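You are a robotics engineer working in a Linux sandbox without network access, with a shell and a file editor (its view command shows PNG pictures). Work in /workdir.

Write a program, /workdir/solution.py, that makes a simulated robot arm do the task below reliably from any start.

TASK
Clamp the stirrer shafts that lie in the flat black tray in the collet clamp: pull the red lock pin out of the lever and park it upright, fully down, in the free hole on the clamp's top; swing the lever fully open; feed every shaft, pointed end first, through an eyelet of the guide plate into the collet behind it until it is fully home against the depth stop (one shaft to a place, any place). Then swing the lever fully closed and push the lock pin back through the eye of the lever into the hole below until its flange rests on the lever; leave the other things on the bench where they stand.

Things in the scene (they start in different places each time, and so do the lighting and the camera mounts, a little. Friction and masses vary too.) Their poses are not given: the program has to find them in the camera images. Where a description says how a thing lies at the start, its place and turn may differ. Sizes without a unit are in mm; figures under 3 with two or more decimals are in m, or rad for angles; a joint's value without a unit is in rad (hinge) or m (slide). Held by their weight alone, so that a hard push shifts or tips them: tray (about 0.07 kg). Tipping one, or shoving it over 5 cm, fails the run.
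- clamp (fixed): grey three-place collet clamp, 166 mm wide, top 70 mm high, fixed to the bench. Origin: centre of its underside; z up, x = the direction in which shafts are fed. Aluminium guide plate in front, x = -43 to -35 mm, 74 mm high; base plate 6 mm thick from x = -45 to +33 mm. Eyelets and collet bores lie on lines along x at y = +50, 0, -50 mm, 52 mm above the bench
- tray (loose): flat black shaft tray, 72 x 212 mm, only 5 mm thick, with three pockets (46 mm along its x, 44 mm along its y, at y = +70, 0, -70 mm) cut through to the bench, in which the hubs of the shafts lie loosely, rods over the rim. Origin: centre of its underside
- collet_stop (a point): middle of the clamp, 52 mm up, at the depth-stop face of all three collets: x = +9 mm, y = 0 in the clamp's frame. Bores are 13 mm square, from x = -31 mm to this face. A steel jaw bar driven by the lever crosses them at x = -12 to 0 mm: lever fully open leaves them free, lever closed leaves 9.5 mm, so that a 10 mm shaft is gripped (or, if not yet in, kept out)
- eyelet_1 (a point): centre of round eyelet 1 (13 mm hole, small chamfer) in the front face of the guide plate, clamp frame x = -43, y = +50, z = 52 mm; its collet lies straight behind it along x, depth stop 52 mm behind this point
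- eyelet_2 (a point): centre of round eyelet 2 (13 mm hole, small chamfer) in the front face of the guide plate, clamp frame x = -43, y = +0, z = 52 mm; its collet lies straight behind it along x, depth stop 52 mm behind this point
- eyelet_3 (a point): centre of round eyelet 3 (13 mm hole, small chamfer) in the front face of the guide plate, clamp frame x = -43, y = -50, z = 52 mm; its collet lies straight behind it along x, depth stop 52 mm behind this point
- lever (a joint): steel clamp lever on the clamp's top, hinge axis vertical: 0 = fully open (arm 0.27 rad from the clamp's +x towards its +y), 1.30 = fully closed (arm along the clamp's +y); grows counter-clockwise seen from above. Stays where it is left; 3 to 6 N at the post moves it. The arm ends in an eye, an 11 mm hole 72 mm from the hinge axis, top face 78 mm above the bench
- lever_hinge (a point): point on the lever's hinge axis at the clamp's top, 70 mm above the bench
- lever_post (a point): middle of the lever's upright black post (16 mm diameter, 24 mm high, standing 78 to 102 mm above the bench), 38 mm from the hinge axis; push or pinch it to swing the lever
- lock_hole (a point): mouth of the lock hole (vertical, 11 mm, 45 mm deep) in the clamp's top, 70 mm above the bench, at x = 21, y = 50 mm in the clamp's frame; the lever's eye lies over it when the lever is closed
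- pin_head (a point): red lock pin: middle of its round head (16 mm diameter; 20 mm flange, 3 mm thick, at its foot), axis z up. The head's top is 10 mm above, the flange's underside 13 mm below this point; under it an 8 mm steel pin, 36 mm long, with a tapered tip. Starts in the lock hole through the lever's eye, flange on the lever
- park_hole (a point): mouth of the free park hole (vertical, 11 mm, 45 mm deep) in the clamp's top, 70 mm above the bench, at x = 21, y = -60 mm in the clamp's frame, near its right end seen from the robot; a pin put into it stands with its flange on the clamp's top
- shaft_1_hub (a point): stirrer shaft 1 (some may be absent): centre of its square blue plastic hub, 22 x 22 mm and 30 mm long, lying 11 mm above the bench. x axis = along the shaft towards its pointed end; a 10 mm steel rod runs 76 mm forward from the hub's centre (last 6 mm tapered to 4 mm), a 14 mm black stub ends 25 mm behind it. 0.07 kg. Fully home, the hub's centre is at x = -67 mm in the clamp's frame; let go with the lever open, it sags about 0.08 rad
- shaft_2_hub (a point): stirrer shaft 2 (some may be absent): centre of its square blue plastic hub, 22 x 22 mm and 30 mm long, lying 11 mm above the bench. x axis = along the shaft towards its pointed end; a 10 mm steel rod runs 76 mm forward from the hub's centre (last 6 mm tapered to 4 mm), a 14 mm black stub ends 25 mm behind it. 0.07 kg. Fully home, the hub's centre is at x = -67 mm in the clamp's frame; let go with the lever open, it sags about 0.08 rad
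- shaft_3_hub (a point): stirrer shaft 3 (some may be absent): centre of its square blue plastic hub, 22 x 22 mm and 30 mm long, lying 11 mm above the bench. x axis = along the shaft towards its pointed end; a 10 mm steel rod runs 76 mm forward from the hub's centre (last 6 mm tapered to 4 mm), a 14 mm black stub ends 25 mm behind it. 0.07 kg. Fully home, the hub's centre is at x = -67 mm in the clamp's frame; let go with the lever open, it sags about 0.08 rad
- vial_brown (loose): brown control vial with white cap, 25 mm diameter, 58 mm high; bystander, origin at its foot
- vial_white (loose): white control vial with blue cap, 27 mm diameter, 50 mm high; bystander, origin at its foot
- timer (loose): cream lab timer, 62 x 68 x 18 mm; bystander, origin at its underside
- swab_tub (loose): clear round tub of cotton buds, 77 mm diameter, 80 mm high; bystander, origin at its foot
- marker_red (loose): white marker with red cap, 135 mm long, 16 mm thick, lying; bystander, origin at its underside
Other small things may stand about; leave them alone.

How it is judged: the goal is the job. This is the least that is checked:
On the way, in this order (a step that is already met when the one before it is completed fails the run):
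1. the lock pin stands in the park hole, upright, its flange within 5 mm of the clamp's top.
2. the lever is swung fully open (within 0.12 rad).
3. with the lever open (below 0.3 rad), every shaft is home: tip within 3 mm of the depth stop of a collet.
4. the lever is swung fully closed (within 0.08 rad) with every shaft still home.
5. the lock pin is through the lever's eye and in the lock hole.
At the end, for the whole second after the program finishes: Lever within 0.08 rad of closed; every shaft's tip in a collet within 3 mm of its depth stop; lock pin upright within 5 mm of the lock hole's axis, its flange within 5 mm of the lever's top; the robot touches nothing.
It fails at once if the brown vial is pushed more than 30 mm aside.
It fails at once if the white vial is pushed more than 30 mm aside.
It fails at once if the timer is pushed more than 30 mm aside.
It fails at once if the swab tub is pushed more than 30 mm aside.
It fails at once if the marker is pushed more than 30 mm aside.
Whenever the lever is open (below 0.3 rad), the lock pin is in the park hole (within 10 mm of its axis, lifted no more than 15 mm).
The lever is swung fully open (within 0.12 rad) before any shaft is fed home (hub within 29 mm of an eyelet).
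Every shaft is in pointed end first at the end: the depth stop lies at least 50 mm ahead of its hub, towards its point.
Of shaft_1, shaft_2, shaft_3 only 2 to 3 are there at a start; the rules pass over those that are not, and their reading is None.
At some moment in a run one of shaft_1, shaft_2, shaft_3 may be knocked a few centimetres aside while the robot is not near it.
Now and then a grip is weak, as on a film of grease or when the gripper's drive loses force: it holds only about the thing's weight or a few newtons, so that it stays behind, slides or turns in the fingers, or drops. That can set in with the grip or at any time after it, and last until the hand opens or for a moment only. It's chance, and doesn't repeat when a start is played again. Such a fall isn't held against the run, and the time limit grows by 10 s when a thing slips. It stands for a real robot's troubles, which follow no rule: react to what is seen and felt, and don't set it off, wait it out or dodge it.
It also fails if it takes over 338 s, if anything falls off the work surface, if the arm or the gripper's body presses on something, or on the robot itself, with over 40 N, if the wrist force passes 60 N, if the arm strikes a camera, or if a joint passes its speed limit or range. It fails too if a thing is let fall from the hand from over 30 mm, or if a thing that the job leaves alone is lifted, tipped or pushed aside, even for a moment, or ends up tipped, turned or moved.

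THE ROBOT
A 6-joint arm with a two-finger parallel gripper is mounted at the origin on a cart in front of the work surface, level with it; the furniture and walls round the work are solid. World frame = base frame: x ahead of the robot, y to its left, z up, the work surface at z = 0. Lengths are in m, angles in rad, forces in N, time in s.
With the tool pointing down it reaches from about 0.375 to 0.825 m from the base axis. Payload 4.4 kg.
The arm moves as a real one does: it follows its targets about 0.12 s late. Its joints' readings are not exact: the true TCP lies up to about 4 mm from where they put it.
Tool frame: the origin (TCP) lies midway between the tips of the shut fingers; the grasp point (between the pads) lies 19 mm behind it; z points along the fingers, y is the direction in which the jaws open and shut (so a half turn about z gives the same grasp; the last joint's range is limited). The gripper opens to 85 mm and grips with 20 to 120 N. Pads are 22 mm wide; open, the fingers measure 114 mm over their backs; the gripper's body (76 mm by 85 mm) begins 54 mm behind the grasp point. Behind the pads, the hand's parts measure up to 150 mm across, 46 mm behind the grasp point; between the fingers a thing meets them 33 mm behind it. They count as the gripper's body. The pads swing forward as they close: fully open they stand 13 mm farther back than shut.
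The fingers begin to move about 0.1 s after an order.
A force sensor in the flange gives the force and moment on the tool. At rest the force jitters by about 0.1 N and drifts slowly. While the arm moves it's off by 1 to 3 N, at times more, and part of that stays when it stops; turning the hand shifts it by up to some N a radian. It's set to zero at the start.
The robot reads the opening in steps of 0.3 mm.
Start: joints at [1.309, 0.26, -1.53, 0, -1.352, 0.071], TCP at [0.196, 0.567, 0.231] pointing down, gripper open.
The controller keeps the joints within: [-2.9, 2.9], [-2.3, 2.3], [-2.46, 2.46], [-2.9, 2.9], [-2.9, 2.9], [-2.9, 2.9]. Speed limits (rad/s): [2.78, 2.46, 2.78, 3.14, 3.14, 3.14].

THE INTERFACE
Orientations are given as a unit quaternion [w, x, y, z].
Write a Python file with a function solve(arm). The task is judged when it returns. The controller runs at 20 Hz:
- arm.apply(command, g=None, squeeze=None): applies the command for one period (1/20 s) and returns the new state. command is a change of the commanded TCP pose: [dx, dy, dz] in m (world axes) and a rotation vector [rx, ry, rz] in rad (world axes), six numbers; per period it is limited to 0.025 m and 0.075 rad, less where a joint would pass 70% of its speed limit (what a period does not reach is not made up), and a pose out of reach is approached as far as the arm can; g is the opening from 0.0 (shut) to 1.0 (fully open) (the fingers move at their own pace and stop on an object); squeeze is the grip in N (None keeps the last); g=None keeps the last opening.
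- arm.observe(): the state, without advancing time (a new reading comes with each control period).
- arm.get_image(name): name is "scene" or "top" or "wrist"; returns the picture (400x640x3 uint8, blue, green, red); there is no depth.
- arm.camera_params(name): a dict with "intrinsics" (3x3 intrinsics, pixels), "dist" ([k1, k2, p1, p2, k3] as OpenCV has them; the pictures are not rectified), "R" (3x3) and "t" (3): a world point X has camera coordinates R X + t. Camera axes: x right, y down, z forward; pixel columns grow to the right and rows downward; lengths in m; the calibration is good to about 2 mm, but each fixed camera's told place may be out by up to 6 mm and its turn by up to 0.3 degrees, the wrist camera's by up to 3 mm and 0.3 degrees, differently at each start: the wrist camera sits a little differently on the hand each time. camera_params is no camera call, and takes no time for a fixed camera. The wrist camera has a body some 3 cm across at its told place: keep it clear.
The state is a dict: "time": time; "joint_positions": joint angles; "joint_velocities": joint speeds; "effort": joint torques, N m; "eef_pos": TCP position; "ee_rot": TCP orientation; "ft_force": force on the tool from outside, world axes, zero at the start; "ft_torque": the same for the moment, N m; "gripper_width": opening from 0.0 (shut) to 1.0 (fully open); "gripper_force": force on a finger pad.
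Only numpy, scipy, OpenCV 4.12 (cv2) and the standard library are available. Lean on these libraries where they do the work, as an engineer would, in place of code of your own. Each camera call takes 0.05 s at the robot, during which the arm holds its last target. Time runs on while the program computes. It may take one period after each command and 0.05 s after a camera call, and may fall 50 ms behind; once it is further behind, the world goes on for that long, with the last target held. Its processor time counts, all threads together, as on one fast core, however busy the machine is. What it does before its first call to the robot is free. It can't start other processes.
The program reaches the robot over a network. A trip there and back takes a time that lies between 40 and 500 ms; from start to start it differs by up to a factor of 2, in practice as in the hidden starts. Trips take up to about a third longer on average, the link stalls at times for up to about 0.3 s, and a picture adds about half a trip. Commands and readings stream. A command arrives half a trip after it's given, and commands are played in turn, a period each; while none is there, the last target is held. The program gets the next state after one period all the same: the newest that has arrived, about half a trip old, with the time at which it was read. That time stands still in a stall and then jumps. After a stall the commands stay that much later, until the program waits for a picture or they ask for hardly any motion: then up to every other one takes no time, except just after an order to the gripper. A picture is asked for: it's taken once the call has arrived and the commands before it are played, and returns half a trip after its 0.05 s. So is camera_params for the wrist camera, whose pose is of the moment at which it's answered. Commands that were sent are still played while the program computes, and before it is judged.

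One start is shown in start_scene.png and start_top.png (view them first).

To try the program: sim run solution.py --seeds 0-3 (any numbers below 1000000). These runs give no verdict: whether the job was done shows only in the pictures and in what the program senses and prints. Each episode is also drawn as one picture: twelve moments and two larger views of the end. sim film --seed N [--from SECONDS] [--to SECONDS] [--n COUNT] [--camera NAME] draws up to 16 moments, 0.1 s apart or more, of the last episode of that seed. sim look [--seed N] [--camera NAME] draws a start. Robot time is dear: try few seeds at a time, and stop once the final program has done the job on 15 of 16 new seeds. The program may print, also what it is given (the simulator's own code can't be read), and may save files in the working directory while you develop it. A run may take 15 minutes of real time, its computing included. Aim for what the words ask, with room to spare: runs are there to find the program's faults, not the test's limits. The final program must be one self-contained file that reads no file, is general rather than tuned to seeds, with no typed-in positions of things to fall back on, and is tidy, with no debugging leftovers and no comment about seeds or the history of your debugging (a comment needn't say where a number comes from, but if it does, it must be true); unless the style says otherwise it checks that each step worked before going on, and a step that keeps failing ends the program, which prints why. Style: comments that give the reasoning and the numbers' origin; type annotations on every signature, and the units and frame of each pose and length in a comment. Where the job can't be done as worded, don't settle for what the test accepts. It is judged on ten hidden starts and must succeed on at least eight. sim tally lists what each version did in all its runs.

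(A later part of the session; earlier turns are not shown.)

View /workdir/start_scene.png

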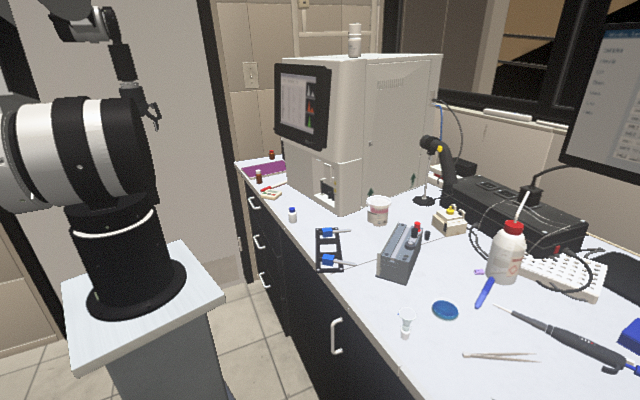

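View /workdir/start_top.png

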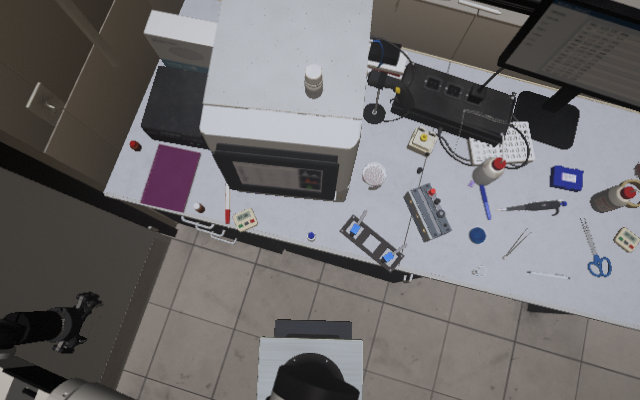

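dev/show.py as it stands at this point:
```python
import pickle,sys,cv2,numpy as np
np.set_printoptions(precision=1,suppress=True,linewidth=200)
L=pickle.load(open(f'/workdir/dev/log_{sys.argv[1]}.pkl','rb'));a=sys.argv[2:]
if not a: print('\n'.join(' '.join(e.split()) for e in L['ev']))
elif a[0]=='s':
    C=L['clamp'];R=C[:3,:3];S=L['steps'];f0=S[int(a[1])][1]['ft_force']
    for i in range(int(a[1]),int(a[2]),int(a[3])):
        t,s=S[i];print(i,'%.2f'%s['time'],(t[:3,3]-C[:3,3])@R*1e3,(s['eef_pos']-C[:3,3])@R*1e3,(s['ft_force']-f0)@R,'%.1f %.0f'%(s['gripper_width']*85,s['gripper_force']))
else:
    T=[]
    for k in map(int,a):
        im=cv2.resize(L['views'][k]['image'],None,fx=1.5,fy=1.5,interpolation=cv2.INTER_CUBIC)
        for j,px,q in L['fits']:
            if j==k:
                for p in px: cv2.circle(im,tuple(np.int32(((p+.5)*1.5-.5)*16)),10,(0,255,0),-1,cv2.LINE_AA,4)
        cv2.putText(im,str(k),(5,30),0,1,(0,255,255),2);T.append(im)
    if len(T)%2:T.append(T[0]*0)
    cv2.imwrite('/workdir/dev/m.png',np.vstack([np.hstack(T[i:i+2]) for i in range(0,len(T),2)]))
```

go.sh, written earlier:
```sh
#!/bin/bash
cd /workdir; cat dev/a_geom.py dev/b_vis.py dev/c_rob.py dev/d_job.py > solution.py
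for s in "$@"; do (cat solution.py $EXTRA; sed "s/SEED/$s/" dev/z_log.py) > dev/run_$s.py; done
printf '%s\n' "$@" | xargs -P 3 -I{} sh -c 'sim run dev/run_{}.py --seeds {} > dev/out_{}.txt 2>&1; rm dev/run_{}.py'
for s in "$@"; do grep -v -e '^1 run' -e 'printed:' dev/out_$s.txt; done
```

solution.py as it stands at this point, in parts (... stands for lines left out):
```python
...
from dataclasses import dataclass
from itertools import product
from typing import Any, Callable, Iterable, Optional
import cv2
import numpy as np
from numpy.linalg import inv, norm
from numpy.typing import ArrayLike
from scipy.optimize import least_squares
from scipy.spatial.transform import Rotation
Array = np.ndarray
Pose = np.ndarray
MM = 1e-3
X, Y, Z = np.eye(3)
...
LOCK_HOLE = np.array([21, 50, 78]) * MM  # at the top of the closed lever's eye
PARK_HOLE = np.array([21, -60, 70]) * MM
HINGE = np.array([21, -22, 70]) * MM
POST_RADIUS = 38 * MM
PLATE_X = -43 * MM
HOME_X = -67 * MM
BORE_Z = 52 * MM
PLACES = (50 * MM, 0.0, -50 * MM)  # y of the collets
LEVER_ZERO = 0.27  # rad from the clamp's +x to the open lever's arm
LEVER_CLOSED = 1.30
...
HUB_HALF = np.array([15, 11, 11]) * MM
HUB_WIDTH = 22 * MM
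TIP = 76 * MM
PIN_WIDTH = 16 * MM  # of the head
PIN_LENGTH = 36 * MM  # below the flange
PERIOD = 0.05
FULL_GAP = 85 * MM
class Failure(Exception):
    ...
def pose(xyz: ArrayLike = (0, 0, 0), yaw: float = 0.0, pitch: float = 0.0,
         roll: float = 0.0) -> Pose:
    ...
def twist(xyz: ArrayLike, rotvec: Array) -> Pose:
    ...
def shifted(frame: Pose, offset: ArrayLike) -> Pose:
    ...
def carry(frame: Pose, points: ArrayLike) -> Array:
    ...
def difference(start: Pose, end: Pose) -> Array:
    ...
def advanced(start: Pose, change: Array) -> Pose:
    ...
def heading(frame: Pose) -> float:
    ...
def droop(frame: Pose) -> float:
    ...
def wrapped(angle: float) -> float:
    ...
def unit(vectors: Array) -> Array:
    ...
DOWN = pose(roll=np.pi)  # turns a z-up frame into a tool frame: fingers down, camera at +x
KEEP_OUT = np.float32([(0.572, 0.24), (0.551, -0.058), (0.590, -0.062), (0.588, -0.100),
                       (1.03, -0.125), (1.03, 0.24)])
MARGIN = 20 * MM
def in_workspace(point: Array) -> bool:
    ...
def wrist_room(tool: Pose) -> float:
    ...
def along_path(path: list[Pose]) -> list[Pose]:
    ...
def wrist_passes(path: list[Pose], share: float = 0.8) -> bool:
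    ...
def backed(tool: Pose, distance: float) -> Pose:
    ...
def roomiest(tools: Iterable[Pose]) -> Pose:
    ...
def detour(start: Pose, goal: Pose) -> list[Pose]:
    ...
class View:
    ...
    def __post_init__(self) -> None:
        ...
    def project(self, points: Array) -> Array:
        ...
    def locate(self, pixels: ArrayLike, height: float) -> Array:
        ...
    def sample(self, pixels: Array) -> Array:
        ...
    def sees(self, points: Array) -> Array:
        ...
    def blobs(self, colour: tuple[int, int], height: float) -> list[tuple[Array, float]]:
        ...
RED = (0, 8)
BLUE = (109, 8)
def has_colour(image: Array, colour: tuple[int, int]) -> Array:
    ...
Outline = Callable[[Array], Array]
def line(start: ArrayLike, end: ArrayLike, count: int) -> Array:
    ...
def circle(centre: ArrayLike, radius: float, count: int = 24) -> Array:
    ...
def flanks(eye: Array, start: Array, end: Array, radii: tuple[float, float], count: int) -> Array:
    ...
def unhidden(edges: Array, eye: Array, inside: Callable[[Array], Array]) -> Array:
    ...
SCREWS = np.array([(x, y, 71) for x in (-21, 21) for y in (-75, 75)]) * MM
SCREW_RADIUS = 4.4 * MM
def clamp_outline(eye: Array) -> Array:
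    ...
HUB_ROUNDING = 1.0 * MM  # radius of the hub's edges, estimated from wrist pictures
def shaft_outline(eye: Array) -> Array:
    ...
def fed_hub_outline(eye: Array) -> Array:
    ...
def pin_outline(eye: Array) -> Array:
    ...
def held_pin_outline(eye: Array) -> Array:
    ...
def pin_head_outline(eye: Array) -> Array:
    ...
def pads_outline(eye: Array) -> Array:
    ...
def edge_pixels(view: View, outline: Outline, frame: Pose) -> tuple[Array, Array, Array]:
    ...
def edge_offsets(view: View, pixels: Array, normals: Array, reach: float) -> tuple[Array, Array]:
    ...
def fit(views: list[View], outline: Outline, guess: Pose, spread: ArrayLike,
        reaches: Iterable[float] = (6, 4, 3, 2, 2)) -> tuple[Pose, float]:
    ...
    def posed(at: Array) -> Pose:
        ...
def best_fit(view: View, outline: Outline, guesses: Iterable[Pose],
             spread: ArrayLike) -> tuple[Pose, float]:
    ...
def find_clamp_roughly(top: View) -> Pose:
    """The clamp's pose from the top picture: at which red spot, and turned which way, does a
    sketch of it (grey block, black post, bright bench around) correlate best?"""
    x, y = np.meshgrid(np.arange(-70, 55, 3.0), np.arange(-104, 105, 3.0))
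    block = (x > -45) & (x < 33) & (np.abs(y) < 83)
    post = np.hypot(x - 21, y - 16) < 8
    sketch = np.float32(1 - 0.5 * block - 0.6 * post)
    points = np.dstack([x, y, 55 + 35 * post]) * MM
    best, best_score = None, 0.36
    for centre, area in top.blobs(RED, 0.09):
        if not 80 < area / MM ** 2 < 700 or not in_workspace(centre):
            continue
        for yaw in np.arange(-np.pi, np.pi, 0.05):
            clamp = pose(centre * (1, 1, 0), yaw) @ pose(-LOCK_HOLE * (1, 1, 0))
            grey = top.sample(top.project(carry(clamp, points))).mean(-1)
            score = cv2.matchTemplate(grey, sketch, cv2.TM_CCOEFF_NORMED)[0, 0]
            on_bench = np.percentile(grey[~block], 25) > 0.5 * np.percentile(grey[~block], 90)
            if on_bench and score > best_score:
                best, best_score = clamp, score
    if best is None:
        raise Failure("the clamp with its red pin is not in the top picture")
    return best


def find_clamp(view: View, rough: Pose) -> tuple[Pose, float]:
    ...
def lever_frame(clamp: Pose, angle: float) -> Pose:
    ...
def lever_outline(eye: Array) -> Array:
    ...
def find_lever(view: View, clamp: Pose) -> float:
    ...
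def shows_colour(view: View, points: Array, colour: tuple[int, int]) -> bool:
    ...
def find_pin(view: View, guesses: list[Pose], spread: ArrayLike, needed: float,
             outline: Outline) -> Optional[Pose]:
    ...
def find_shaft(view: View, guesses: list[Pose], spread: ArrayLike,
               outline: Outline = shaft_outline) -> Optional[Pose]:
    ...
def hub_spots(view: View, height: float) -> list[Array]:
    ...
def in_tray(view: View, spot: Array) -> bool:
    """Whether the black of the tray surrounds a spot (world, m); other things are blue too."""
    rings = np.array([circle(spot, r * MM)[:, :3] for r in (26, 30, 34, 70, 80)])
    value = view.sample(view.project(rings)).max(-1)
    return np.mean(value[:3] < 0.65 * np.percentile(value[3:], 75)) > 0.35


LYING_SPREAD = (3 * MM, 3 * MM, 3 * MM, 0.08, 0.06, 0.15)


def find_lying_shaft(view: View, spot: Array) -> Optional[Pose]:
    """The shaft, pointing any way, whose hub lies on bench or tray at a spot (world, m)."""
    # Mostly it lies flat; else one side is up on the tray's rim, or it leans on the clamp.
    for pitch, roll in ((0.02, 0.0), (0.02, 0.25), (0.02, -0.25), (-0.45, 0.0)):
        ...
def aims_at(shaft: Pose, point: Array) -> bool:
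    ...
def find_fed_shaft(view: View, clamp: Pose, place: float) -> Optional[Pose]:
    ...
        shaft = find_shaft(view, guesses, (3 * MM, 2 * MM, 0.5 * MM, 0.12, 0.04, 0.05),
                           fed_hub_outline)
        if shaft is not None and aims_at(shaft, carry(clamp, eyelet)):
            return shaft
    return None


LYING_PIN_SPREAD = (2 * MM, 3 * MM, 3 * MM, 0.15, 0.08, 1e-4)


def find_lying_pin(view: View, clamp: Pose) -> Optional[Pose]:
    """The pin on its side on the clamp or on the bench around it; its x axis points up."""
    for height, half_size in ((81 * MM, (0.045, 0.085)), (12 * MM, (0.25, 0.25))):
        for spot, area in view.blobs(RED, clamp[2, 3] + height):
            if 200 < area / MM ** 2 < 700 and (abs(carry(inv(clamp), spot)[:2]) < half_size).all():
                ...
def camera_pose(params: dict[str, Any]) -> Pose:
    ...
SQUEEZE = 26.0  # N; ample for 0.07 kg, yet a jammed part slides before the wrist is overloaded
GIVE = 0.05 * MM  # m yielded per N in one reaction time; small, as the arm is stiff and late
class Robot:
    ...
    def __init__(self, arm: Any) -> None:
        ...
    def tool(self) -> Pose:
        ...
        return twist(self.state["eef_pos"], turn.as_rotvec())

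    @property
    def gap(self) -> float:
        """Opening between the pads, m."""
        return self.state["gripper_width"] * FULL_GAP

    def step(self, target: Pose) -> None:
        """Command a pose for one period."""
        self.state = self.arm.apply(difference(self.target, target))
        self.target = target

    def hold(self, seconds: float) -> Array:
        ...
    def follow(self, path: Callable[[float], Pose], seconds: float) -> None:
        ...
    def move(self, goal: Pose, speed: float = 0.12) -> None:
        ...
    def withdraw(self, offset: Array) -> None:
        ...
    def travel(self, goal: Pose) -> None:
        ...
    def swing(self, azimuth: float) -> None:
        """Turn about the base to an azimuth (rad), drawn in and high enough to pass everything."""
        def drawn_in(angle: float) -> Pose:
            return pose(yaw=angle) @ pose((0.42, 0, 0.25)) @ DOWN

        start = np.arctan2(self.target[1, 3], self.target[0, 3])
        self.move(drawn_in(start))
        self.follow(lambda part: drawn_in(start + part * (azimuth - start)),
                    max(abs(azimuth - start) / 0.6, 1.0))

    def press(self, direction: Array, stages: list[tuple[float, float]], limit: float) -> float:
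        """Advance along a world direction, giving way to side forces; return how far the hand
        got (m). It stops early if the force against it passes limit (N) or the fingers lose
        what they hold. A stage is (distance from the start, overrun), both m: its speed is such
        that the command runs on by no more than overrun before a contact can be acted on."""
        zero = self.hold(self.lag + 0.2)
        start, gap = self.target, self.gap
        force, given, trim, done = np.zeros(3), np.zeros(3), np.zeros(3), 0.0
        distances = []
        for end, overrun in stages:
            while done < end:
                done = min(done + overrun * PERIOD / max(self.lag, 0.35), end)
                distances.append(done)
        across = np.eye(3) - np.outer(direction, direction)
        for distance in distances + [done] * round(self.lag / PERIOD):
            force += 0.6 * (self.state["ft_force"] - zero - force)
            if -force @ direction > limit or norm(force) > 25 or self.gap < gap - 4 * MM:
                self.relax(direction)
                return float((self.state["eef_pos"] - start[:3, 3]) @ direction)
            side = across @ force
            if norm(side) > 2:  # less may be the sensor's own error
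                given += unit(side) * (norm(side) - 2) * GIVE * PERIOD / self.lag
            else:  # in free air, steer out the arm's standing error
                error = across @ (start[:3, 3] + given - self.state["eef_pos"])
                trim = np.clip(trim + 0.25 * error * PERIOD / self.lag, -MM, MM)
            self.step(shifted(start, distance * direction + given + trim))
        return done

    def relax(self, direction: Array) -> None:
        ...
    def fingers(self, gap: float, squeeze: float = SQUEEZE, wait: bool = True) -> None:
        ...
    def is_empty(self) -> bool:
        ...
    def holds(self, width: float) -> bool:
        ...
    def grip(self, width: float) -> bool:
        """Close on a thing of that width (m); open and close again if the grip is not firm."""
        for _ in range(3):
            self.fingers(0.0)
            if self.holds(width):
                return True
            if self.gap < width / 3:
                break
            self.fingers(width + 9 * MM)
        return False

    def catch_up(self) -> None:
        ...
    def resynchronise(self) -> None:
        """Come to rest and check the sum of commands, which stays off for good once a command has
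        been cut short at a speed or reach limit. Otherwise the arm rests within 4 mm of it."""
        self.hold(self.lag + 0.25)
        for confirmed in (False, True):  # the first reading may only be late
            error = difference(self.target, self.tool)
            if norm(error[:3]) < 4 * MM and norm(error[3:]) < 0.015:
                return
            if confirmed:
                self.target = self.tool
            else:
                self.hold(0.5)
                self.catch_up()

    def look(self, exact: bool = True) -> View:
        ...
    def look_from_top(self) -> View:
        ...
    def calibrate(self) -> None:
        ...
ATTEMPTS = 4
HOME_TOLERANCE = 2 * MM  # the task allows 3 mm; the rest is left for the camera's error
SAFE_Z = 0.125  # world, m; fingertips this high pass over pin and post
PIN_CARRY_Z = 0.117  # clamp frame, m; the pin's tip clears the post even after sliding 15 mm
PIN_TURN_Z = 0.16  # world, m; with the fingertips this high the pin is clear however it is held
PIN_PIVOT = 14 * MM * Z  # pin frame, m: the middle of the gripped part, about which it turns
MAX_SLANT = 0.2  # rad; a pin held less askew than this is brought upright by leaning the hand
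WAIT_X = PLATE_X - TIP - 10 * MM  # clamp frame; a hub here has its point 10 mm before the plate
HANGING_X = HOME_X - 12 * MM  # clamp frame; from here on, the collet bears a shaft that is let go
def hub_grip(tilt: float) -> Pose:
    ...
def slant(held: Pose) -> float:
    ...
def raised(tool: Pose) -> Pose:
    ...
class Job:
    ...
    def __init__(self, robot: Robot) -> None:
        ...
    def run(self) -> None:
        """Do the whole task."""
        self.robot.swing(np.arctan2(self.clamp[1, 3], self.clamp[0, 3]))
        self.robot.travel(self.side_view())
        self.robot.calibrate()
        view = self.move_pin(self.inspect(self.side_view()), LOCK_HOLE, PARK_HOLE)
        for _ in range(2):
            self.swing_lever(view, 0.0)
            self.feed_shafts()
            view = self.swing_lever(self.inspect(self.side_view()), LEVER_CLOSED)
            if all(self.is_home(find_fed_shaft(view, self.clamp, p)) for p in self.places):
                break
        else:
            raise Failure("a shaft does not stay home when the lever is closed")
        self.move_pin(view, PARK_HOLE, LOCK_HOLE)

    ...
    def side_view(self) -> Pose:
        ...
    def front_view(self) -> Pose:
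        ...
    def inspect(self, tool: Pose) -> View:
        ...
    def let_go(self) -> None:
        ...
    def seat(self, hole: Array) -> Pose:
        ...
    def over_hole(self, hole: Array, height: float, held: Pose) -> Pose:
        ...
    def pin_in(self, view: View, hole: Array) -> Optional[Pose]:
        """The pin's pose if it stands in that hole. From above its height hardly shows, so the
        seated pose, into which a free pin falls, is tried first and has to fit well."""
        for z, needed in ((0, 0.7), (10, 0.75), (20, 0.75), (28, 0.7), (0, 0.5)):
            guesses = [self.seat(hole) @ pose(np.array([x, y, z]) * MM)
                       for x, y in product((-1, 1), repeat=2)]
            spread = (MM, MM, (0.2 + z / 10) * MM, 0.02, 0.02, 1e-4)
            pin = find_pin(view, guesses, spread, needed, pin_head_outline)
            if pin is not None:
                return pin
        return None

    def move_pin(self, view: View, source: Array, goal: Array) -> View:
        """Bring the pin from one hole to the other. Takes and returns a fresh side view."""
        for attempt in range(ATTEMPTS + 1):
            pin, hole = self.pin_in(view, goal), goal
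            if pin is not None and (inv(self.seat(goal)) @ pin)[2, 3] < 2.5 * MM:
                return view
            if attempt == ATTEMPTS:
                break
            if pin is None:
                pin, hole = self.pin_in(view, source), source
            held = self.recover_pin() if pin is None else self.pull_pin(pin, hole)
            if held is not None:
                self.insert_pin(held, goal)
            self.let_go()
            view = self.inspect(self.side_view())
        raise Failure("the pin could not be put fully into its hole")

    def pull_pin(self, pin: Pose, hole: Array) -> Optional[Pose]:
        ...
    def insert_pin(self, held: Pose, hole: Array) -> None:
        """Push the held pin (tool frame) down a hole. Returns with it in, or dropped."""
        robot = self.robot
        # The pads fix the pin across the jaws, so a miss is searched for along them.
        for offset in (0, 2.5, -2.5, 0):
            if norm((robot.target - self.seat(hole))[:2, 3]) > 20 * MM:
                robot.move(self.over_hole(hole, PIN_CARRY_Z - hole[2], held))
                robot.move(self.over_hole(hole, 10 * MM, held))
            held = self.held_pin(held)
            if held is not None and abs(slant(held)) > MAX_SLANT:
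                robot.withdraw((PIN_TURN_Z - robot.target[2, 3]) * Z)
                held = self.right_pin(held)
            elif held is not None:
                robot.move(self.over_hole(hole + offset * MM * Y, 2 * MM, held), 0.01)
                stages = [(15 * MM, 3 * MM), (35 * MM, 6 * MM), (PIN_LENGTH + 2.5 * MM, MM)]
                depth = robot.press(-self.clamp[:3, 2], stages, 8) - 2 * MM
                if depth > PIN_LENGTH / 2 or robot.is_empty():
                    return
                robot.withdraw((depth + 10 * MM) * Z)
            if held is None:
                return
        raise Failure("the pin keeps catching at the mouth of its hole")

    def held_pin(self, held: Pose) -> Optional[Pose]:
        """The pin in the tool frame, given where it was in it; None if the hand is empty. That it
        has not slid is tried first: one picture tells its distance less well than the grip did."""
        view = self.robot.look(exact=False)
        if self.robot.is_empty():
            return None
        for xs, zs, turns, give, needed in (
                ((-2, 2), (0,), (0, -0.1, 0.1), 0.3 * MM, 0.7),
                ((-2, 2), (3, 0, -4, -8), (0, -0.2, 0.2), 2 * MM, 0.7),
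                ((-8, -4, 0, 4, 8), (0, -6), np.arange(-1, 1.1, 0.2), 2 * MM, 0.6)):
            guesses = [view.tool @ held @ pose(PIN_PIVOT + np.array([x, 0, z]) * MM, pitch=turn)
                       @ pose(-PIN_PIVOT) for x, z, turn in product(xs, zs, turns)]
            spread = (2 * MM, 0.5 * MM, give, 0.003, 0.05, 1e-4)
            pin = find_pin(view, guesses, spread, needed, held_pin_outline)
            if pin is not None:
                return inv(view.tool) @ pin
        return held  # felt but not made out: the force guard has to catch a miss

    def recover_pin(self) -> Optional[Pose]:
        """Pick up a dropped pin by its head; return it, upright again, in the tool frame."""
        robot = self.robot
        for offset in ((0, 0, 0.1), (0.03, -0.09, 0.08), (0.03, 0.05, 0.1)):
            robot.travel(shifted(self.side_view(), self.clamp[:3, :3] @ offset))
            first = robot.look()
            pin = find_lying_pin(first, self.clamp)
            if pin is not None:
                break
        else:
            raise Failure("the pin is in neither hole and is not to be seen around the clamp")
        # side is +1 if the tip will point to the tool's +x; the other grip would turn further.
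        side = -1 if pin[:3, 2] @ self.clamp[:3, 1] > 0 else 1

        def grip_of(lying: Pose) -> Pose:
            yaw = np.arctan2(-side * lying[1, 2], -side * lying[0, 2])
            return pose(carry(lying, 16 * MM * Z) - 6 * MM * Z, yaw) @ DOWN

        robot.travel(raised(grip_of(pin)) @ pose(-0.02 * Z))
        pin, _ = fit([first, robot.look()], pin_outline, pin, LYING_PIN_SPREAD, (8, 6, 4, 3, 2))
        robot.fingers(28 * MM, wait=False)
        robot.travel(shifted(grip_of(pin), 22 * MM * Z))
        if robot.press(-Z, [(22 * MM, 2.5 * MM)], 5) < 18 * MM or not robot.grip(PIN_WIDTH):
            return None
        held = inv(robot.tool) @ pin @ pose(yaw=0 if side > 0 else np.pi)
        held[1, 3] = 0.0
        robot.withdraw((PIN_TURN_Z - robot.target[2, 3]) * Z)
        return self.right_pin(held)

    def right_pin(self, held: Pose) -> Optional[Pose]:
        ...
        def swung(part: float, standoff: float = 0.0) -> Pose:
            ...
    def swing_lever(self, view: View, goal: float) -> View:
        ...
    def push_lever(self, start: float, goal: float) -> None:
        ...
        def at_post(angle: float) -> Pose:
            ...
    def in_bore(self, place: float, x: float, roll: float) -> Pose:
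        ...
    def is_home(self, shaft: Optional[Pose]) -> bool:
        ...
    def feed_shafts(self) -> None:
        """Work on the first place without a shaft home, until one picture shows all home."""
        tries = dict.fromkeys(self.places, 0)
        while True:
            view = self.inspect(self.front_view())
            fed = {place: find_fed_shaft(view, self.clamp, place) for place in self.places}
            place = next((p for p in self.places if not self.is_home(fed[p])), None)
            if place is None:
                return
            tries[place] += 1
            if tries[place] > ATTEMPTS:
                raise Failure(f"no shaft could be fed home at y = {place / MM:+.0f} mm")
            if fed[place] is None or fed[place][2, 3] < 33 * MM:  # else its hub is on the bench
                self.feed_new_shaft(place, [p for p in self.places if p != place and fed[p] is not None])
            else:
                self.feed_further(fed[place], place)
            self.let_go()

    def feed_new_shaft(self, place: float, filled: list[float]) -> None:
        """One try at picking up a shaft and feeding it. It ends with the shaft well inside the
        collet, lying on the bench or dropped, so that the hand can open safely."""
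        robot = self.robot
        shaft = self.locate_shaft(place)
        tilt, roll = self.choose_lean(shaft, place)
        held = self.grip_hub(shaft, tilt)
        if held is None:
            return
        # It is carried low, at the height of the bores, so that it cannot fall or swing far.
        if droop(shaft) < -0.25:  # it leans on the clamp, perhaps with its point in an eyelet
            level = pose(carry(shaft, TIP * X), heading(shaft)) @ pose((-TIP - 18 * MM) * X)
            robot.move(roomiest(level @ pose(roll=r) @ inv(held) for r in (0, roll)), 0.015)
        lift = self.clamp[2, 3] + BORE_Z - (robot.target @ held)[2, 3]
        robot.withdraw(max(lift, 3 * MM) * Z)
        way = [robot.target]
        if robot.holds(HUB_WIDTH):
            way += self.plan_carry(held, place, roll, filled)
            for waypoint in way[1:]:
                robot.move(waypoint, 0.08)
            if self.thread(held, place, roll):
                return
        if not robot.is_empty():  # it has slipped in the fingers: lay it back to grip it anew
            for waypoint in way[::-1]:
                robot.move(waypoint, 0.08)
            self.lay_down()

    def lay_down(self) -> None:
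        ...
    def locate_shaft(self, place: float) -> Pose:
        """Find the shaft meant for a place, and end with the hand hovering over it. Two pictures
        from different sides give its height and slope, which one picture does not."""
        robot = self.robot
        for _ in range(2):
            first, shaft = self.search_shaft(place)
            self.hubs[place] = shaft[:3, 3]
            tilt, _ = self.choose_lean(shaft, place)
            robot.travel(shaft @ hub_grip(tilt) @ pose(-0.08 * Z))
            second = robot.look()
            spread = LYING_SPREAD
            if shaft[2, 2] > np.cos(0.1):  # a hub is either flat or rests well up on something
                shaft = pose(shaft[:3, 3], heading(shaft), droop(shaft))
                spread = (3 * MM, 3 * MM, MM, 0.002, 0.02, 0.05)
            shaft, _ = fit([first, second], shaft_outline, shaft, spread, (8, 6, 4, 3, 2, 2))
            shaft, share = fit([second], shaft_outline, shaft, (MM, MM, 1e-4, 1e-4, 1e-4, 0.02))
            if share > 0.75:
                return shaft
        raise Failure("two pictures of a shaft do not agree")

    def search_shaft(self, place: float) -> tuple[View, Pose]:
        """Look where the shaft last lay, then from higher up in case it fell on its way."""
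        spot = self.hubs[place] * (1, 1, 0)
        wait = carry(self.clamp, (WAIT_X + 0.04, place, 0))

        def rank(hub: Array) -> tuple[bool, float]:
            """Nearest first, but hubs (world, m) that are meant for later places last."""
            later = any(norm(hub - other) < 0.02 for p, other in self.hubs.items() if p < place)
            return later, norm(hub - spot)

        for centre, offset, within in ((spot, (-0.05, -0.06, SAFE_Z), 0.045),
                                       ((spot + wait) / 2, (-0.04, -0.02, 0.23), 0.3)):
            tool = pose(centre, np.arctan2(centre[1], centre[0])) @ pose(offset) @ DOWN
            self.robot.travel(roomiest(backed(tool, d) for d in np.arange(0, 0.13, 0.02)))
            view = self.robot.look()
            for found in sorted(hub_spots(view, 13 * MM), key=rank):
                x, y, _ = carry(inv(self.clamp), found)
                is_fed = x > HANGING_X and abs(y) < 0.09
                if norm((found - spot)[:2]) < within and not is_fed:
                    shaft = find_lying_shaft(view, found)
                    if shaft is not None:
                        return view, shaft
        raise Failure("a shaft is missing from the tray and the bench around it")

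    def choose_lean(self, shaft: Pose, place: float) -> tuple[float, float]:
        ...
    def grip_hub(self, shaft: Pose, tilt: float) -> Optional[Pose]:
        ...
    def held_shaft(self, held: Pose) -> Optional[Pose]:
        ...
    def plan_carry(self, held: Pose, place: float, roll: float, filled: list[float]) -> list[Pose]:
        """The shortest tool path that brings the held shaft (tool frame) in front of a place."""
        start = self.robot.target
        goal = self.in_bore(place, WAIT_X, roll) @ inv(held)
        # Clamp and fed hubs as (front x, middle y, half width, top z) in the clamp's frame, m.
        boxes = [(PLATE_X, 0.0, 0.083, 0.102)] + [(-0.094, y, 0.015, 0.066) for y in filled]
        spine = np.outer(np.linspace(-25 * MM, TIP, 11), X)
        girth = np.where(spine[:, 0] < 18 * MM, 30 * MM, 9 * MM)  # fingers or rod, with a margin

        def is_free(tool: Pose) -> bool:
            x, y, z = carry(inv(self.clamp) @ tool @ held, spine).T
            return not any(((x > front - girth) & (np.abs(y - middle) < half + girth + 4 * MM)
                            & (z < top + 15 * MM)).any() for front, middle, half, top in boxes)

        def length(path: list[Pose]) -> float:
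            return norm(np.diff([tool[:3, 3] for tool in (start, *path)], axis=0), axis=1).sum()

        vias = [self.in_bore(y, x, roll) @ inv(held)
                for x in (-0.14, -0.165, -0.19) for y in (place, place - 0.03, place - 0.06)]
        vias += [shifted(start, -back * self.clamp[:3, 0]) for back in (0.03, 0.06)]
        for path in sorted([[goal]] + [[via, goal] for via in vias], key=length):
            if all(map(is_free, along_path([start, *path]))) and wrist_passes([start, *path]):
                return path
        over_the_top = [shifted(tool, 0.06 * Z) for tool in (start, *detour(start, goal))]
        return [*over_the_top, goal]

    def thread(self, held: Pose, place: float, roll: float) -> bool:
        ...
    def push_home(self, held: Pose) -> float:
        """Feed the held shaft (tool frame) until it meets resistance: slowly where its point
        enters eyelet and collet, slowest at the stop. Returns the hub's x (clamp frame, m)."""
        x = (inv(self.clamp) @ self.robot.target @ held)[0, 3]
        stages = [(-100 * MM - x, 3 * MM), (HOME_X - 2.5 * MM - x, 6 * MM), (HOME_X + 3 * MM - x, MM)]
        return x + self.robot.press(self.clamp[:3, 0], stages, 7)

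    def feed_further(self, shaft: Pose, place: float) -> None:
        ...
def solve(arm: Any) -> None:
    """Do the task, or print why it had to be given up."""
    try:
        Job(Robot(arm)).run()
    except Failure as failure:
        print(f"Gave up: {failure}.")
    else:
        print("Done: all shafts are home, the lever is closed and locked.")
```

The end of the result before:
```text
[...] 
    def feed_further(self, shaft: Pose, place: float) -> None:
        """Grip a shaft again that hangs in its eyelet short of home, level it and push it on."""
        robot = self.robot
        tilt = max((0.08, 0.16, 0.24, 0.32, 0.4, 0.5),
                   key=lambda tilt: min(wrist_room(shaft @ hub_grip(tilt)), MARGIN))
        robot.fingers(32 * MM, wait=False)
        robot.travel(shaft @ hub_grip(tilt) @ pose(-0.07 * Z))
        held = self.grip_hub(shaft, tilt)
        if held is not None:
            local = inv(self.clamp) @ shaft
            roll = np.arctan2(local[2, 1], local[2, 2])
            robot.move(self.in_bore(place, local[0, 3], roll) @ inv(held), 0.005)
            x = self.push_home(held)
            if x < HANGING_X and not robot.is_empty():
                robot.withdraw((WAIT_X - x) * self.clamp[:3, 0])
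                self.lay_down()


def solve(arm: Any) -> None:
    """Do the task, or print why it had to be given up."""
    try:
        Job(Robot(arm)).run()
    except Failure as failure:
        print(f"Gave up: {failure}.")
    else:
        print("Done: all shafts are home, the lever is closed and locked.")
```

```bash
cd /workdir; python3 - <<'E'
exec(open('dev/ed.py').read())
sub('c_rob.py','''            if -force @ direction > limit or norm(force) > 25 or self.gap < gap - 4 * MM:
                self.relax(direction)
''','''            lost = self.gap < gap - 4 * MM
            if lost or -force @ direction > limit or norm(force) > 25:
                self.relax(direction)
                if lost:
                    self.hold(0.3)  # until the fingers show whether anything is left in them
''','''                break
            self.fingers(width''','''                break
            self.note("the grip is not firm; gripping again")
            self.fingers(width''','''    def step(self''','''    def note(self, message: str) -> None:
        """Tell the operator about a trouble that is being dealt with."""
        print(f"{self.state['time']:.0f} s: {message}")

    def step(self''','''        for confirmed in (False, True):  # the first reading may only be late
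            error = difference(self.target, self.tool)
            if norm(error[:3]) < 4 * MM and norm(error[3:]) < 0.015:
                return
            if confirmed:
                self.target = self.tool
            else:
                self.hold(0.5)
                self.catch_up()
''','''        if is_off():  # the reading may only be late
            self.hold(0.5)
            self.catch_up()
            if is_off():
                self.target = self.tool
''','''4 mm of it."""
''','''4 mm of it."""
        def is_off() -> bool:
            error = difference(self.target, self.tool)
            return norm(error[:3]) > 4 * MM or norm(error[3:]) > 0.015

''','''drawn in and high enough to pass everything."""''','''the tool 0.42 m out and 0.25 m up: that
        is above the things on the bench and leaves 60 mm to the keep-out zone."""''')
sub('d_job.py','''        self.move_pin(view, PARK_HOLE, LOCK_HOLE)
''','''        self.confirm(self.move_pin(view, PARK_HOLE, LOCK_HOLE))

    def confirm(self, view: View) -> None:
        """Check in the last picture that locking has disturbed nothing, and say what it shows."""
        angle = find_lever(view, self.clamp)
        shafts = [find_fed_shaft(view, self.clamp, place) for place in self.places]
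        if abs(angle - LEVER_CLOSED) > 0.04 or not all(map(self.is_home, shafts)):
            raise Failure("the lever or a shaft has moved while the pin was put back")
        short = max(HOME_X - (inv(self.clamp) @ shaft)[0, 3] for shaft in shafts)
        print(f"Done: {len(shafts)} shafts home (at most {max(short, 0) / MM:.1f} mm short), "
              f"lever at {angle:.2f} rad, pin down in the lock hole.")
''','''
    else:
        print("Done: all shafts are home, the lever is closed and locked.")''','','''            if fed[place] is None or fed[place][2, 3] < 33 * MM:  # else its hub is on the bench
                self.feed_new_shaft(place, [p for p in self.places if p != place and fed[p] is not None])
            else:
                self.feed_further(fed[place], place)
''','''            if tries[place] > 1:
                self.robot.note(f"no shaft is home yet at y = {place / MM:+.0f} mm; trying again")
            shaft = fed.pop(place)
            if shaft is not None and shaft[2, 3] > 33 * MM:  # a lower hub rests on the bench
                self.feed_further(shaft, place)
            else:
                self.feed_new_shaft(place, [p for p in fed if fed[p] is not None])
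''','''(HOME_X - 2.5 * MM - x, 6 * MM), (HOME''','''(HOME_X - 2.5 * MM - x, 6 * MM),
                  (HOME''','''        # It is carried low, at the height of the bores, so that it cannot fall or swing far.
''','','''        lift = self.clamp''','''        # It is carried low, at the height of the bores, so that it cannot fall or swing far.
        lift = self.clamp''','''                break
            if pin is None:
''','''                break
            if attempt:
                self.robot.note("the pin is not down in its hole yet; trying again")
            if pin is None:
''','''            self.hubs[place] = shaft[:3, 3]
''','''            moved = norm((shaft[:3, 3] - self.hubs[place])[:2])
            if moved > 16 * MM:  # more than the top camera can be out by
                robot.note(f"the next shaft lies {moved / MM:.0f} mm from where it was last seen")
            self.hubs[place] = shaft[:3, 3]
''','''        for offset in ((0, 0, 0.1), (0.03''','''        robot.note("the pin has been dropped; looking for it")
        # Offsets from the side view (clamp axes, m), as the clamp or a finger may hide the pin.
        for offset in ((0, 0, 0.1), (0.03''','''        for centre, offset, within in ((spot''','''        # Looks as (world point, the tool's offset: outwards, leftwards, up; search radius), m.
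        for centre, offset, within in ((spot''','''        for xs, zs, turns, give, needed in (
''','''        # Ever wider searches: shifts along the pin's x and z (mm), turns (rad), the spread
        # of z (m), and the share of the outline that has to be found.
        for xs, zs, turns, give, needed in (
''','''        for z, needed in ((0, 0.7)''','''        # Trials as (height above the seat in mm, share of the outline that has to be found).
        for z, needed in ((0, 0.7)''','''                stages = [(15 * MM, 3 * MM)''','''                # Slowly through the mouth and the eye, and slowest onto the flange's seat.
                stages = [(15 * MM, 3 * MM)''','''        vias = [self.in_bore''','''        # Ways round: further back and towards the empty places, or straight back first (m).
        vias = [self.in_bore''')
sub('b_vis.py','LYING_SPREAD = (3 * MM, 3 * MM, 3 * MM, 0.08, 0.06, 0.15)','LYING_SPREAD = (3 * MM, 3 * MM, 3 * MM, 0.08, 0.06, 0.15)  # for fit(); shaft frame, m and rad','0.15, 0.08, 1e-4)\n','0.15, 0.08, 1e-4)  # for fit(); pin frame, m and rad\n','''    x, y = np.meshgrid(np.arange(-70, 55, 3.0), np.arange(-104, 105, 3.0))
''','''    x, y = np.meshgrid(np.arange(-70, 55, 3.0), np.arange(-104, 105, 3.0))  # clamp frame, mm
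''','''    best, best_score = None, 0.36
''','''    # In top pictures the clamp scores above 0.45 and the marker's red cap up to 0.3.
    best, best_score = None, 0.36
''','''            on_bench = ''','''            # Red on the analyser's screen can score as well, but has a largely dark surround.
            on_bench = ''')
E
EXTRA=dev/x_pin.py dev/go.sh 6 7 8 && for s in 6 7 8; do python3 dev/show.py $s | grep -e _pin; done; awk 'length>100{print NR": "$0}' solution.py
```

```text
seed 6: ran (43.09 s, 1.92 s of it while the program computed)
  peaks (forces smoothed over 0.04 s; joint_speed as a share of its limit): {'wrist_N': 5.24, 'joint_speed': 0.4}
    31 s: the pin is not down in its hole yet; trying again
    31 s: the pin has been dropped; looking for it
    Gave up: the pin is in neither hole and is not to be seen around the clamp.
    lag 0.44 2 shafts room 59 []
seed 6 drawn, picture: /workdir/pics/film_37_6.png
seed 7: ran (163.34 s, 2.73 s of it while the program computed)
  peaks (forces smoothed over 0.04 s; joint_speed as a share of its limit): {'wrist_N': 37.23, 'joint_speed': 0.4}
    32 s: the pin is not down in its hole yet; trying again
    32 s: the pin has been dropped; looking for it
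    49 s: the grip is not firm; gripping again
    76 s: the pin is not down in its hole yet; trying again
    76 s: the pin has been dropped; looking for it
    Gave up: test over, pin parked.
    lag 0.51 2 shafts room 42 ['49.1 WEAK gap 15.2 force 1.7', '70.4 recover_pin None q=0.79', '131.1 recover_pin [ -3.3 0.1 -8.9 -0. 181. -0.3] q=0.78']
seed 7 drawn, picture: /workdir/pics/film_38_7.png
seed 8: ran (75.62 s, 1.74 s of it while the program computed)
  peaks (forces smoothed over 0.04 s; joint_speed as a share of its limit): {'wrist_N': 57.42, 'joint_speed': 0.4}
    30 s: the pin is not down in its hole yet; trying again
    30 s: the pin has been dropped; looking for it
    Gave up: test over, pin parked.
    lag 0.36 2 shafts room 69 ['59.9 recover_pin [ -2.8 0. -8.7 0.1 -70. -0.8] q=1.00']
seed 8 drawn, picture: /workdir/pics/film_36_8.png
21.1 v1 s315 pull_pin [-0.6 -0. -6.7 -0.6 1.1 0.2]
26.8 v2 s402 held_pin None
26.8 v2 s402 insert_pin None
34.1 v4 s506 find_lying_pin None
37.4 v5 s552 find_lying_pin None q=0.45
41.6 v6 s604 find_lying_pin None q=0.49
21.5 v1 s319 pull_pin [-0.8 -0. -6.7 -0.5 1.7 -0.3]
27.3 v2 s407 held_pin None
27.3 v2 s407 insert_pin None
35.5 v4 s517 find_lying_pin [ 143.1 -7.3 14. 2964.7 -1459.6 -3019.5] q=0.79
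70.4 v6 s1132 held_pin None
70.4 v6 s1132 right_pin None
70.4 v6 s1132 recover_pin None q=0.79
78.8 v8 s1238 find_lying_pin None
81.8 v9 s1285 find_lying_pin None
86.5 v10 s1338 find_lying_pin [ 21.9 148.2 11.5 -1640.9 -1308.7 51.5] q=0.83
118.8 v12 s1921 held_pin [ -3.6 0.1 -8.5 -0. 203.1 -0.2] q=0.90
131.1 v13 s2154 held_pin [ -3.3 0.1 -8.9 -0. 181. -0.3] q=0.78
131.1 v13 s2154 right_pin [ -3.3 0.1 -8.9 -0. 181. -0.3] q=0.78
131.1 v13 s2154 recover_pin [ -3.3 0.1 -8.9 -0. 181. -0.3] q=0.78
135.0 v14 s2220 held_pin [ -3.6 0.1 -8.9 -0. 196.5 -0.4] q=0.90
141.1 v15 s2329 held_pin [ -3.8 0.2 -9.2 -0. 198.2 -0.4] q=0.90
147.3 v16 s2443 held_pin [-1.1 0.1 -9.5 0. 79.1 -0.9] q=0.95
155.8 v16 s2612 insert_pin None q=0.95
161.8 v17 s2697 move_pin View(image=a q=1.00
20.1 v1 s316 pull_pin [-0.6 -0. -6.6 -0.7 1. 0.1]
25.6 v2 s403 held_pin None
25.6 v2 s403 insert_pin None
33.9 v4 s512 find_lying_pin [ -26.4 12.8 77.5 1344.2 -1493. -46.9] q=0.76
59.9 v6 s997 held_pin [ -2.8 0. -8.7 0.1 -70. -0.8] q=1.00
59.9 v6 s997 right_pin [ -2.8 0. -8.7 0.1 -70. -0.8] q=1.00
59.9 v6 s997 recover_pin [ -2.8 0. -8.7 0.1 -70. -0.8] q=1.00
62.7 v7 s1043 held_pin [ -2.7 0. -8.6 0.1 -73.2 -1.1] q=1.00
68.8 v7 s1166 insert_pin None q=1.00
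74.1 v8 s1248 move_pin View(image=a q=0.96
```

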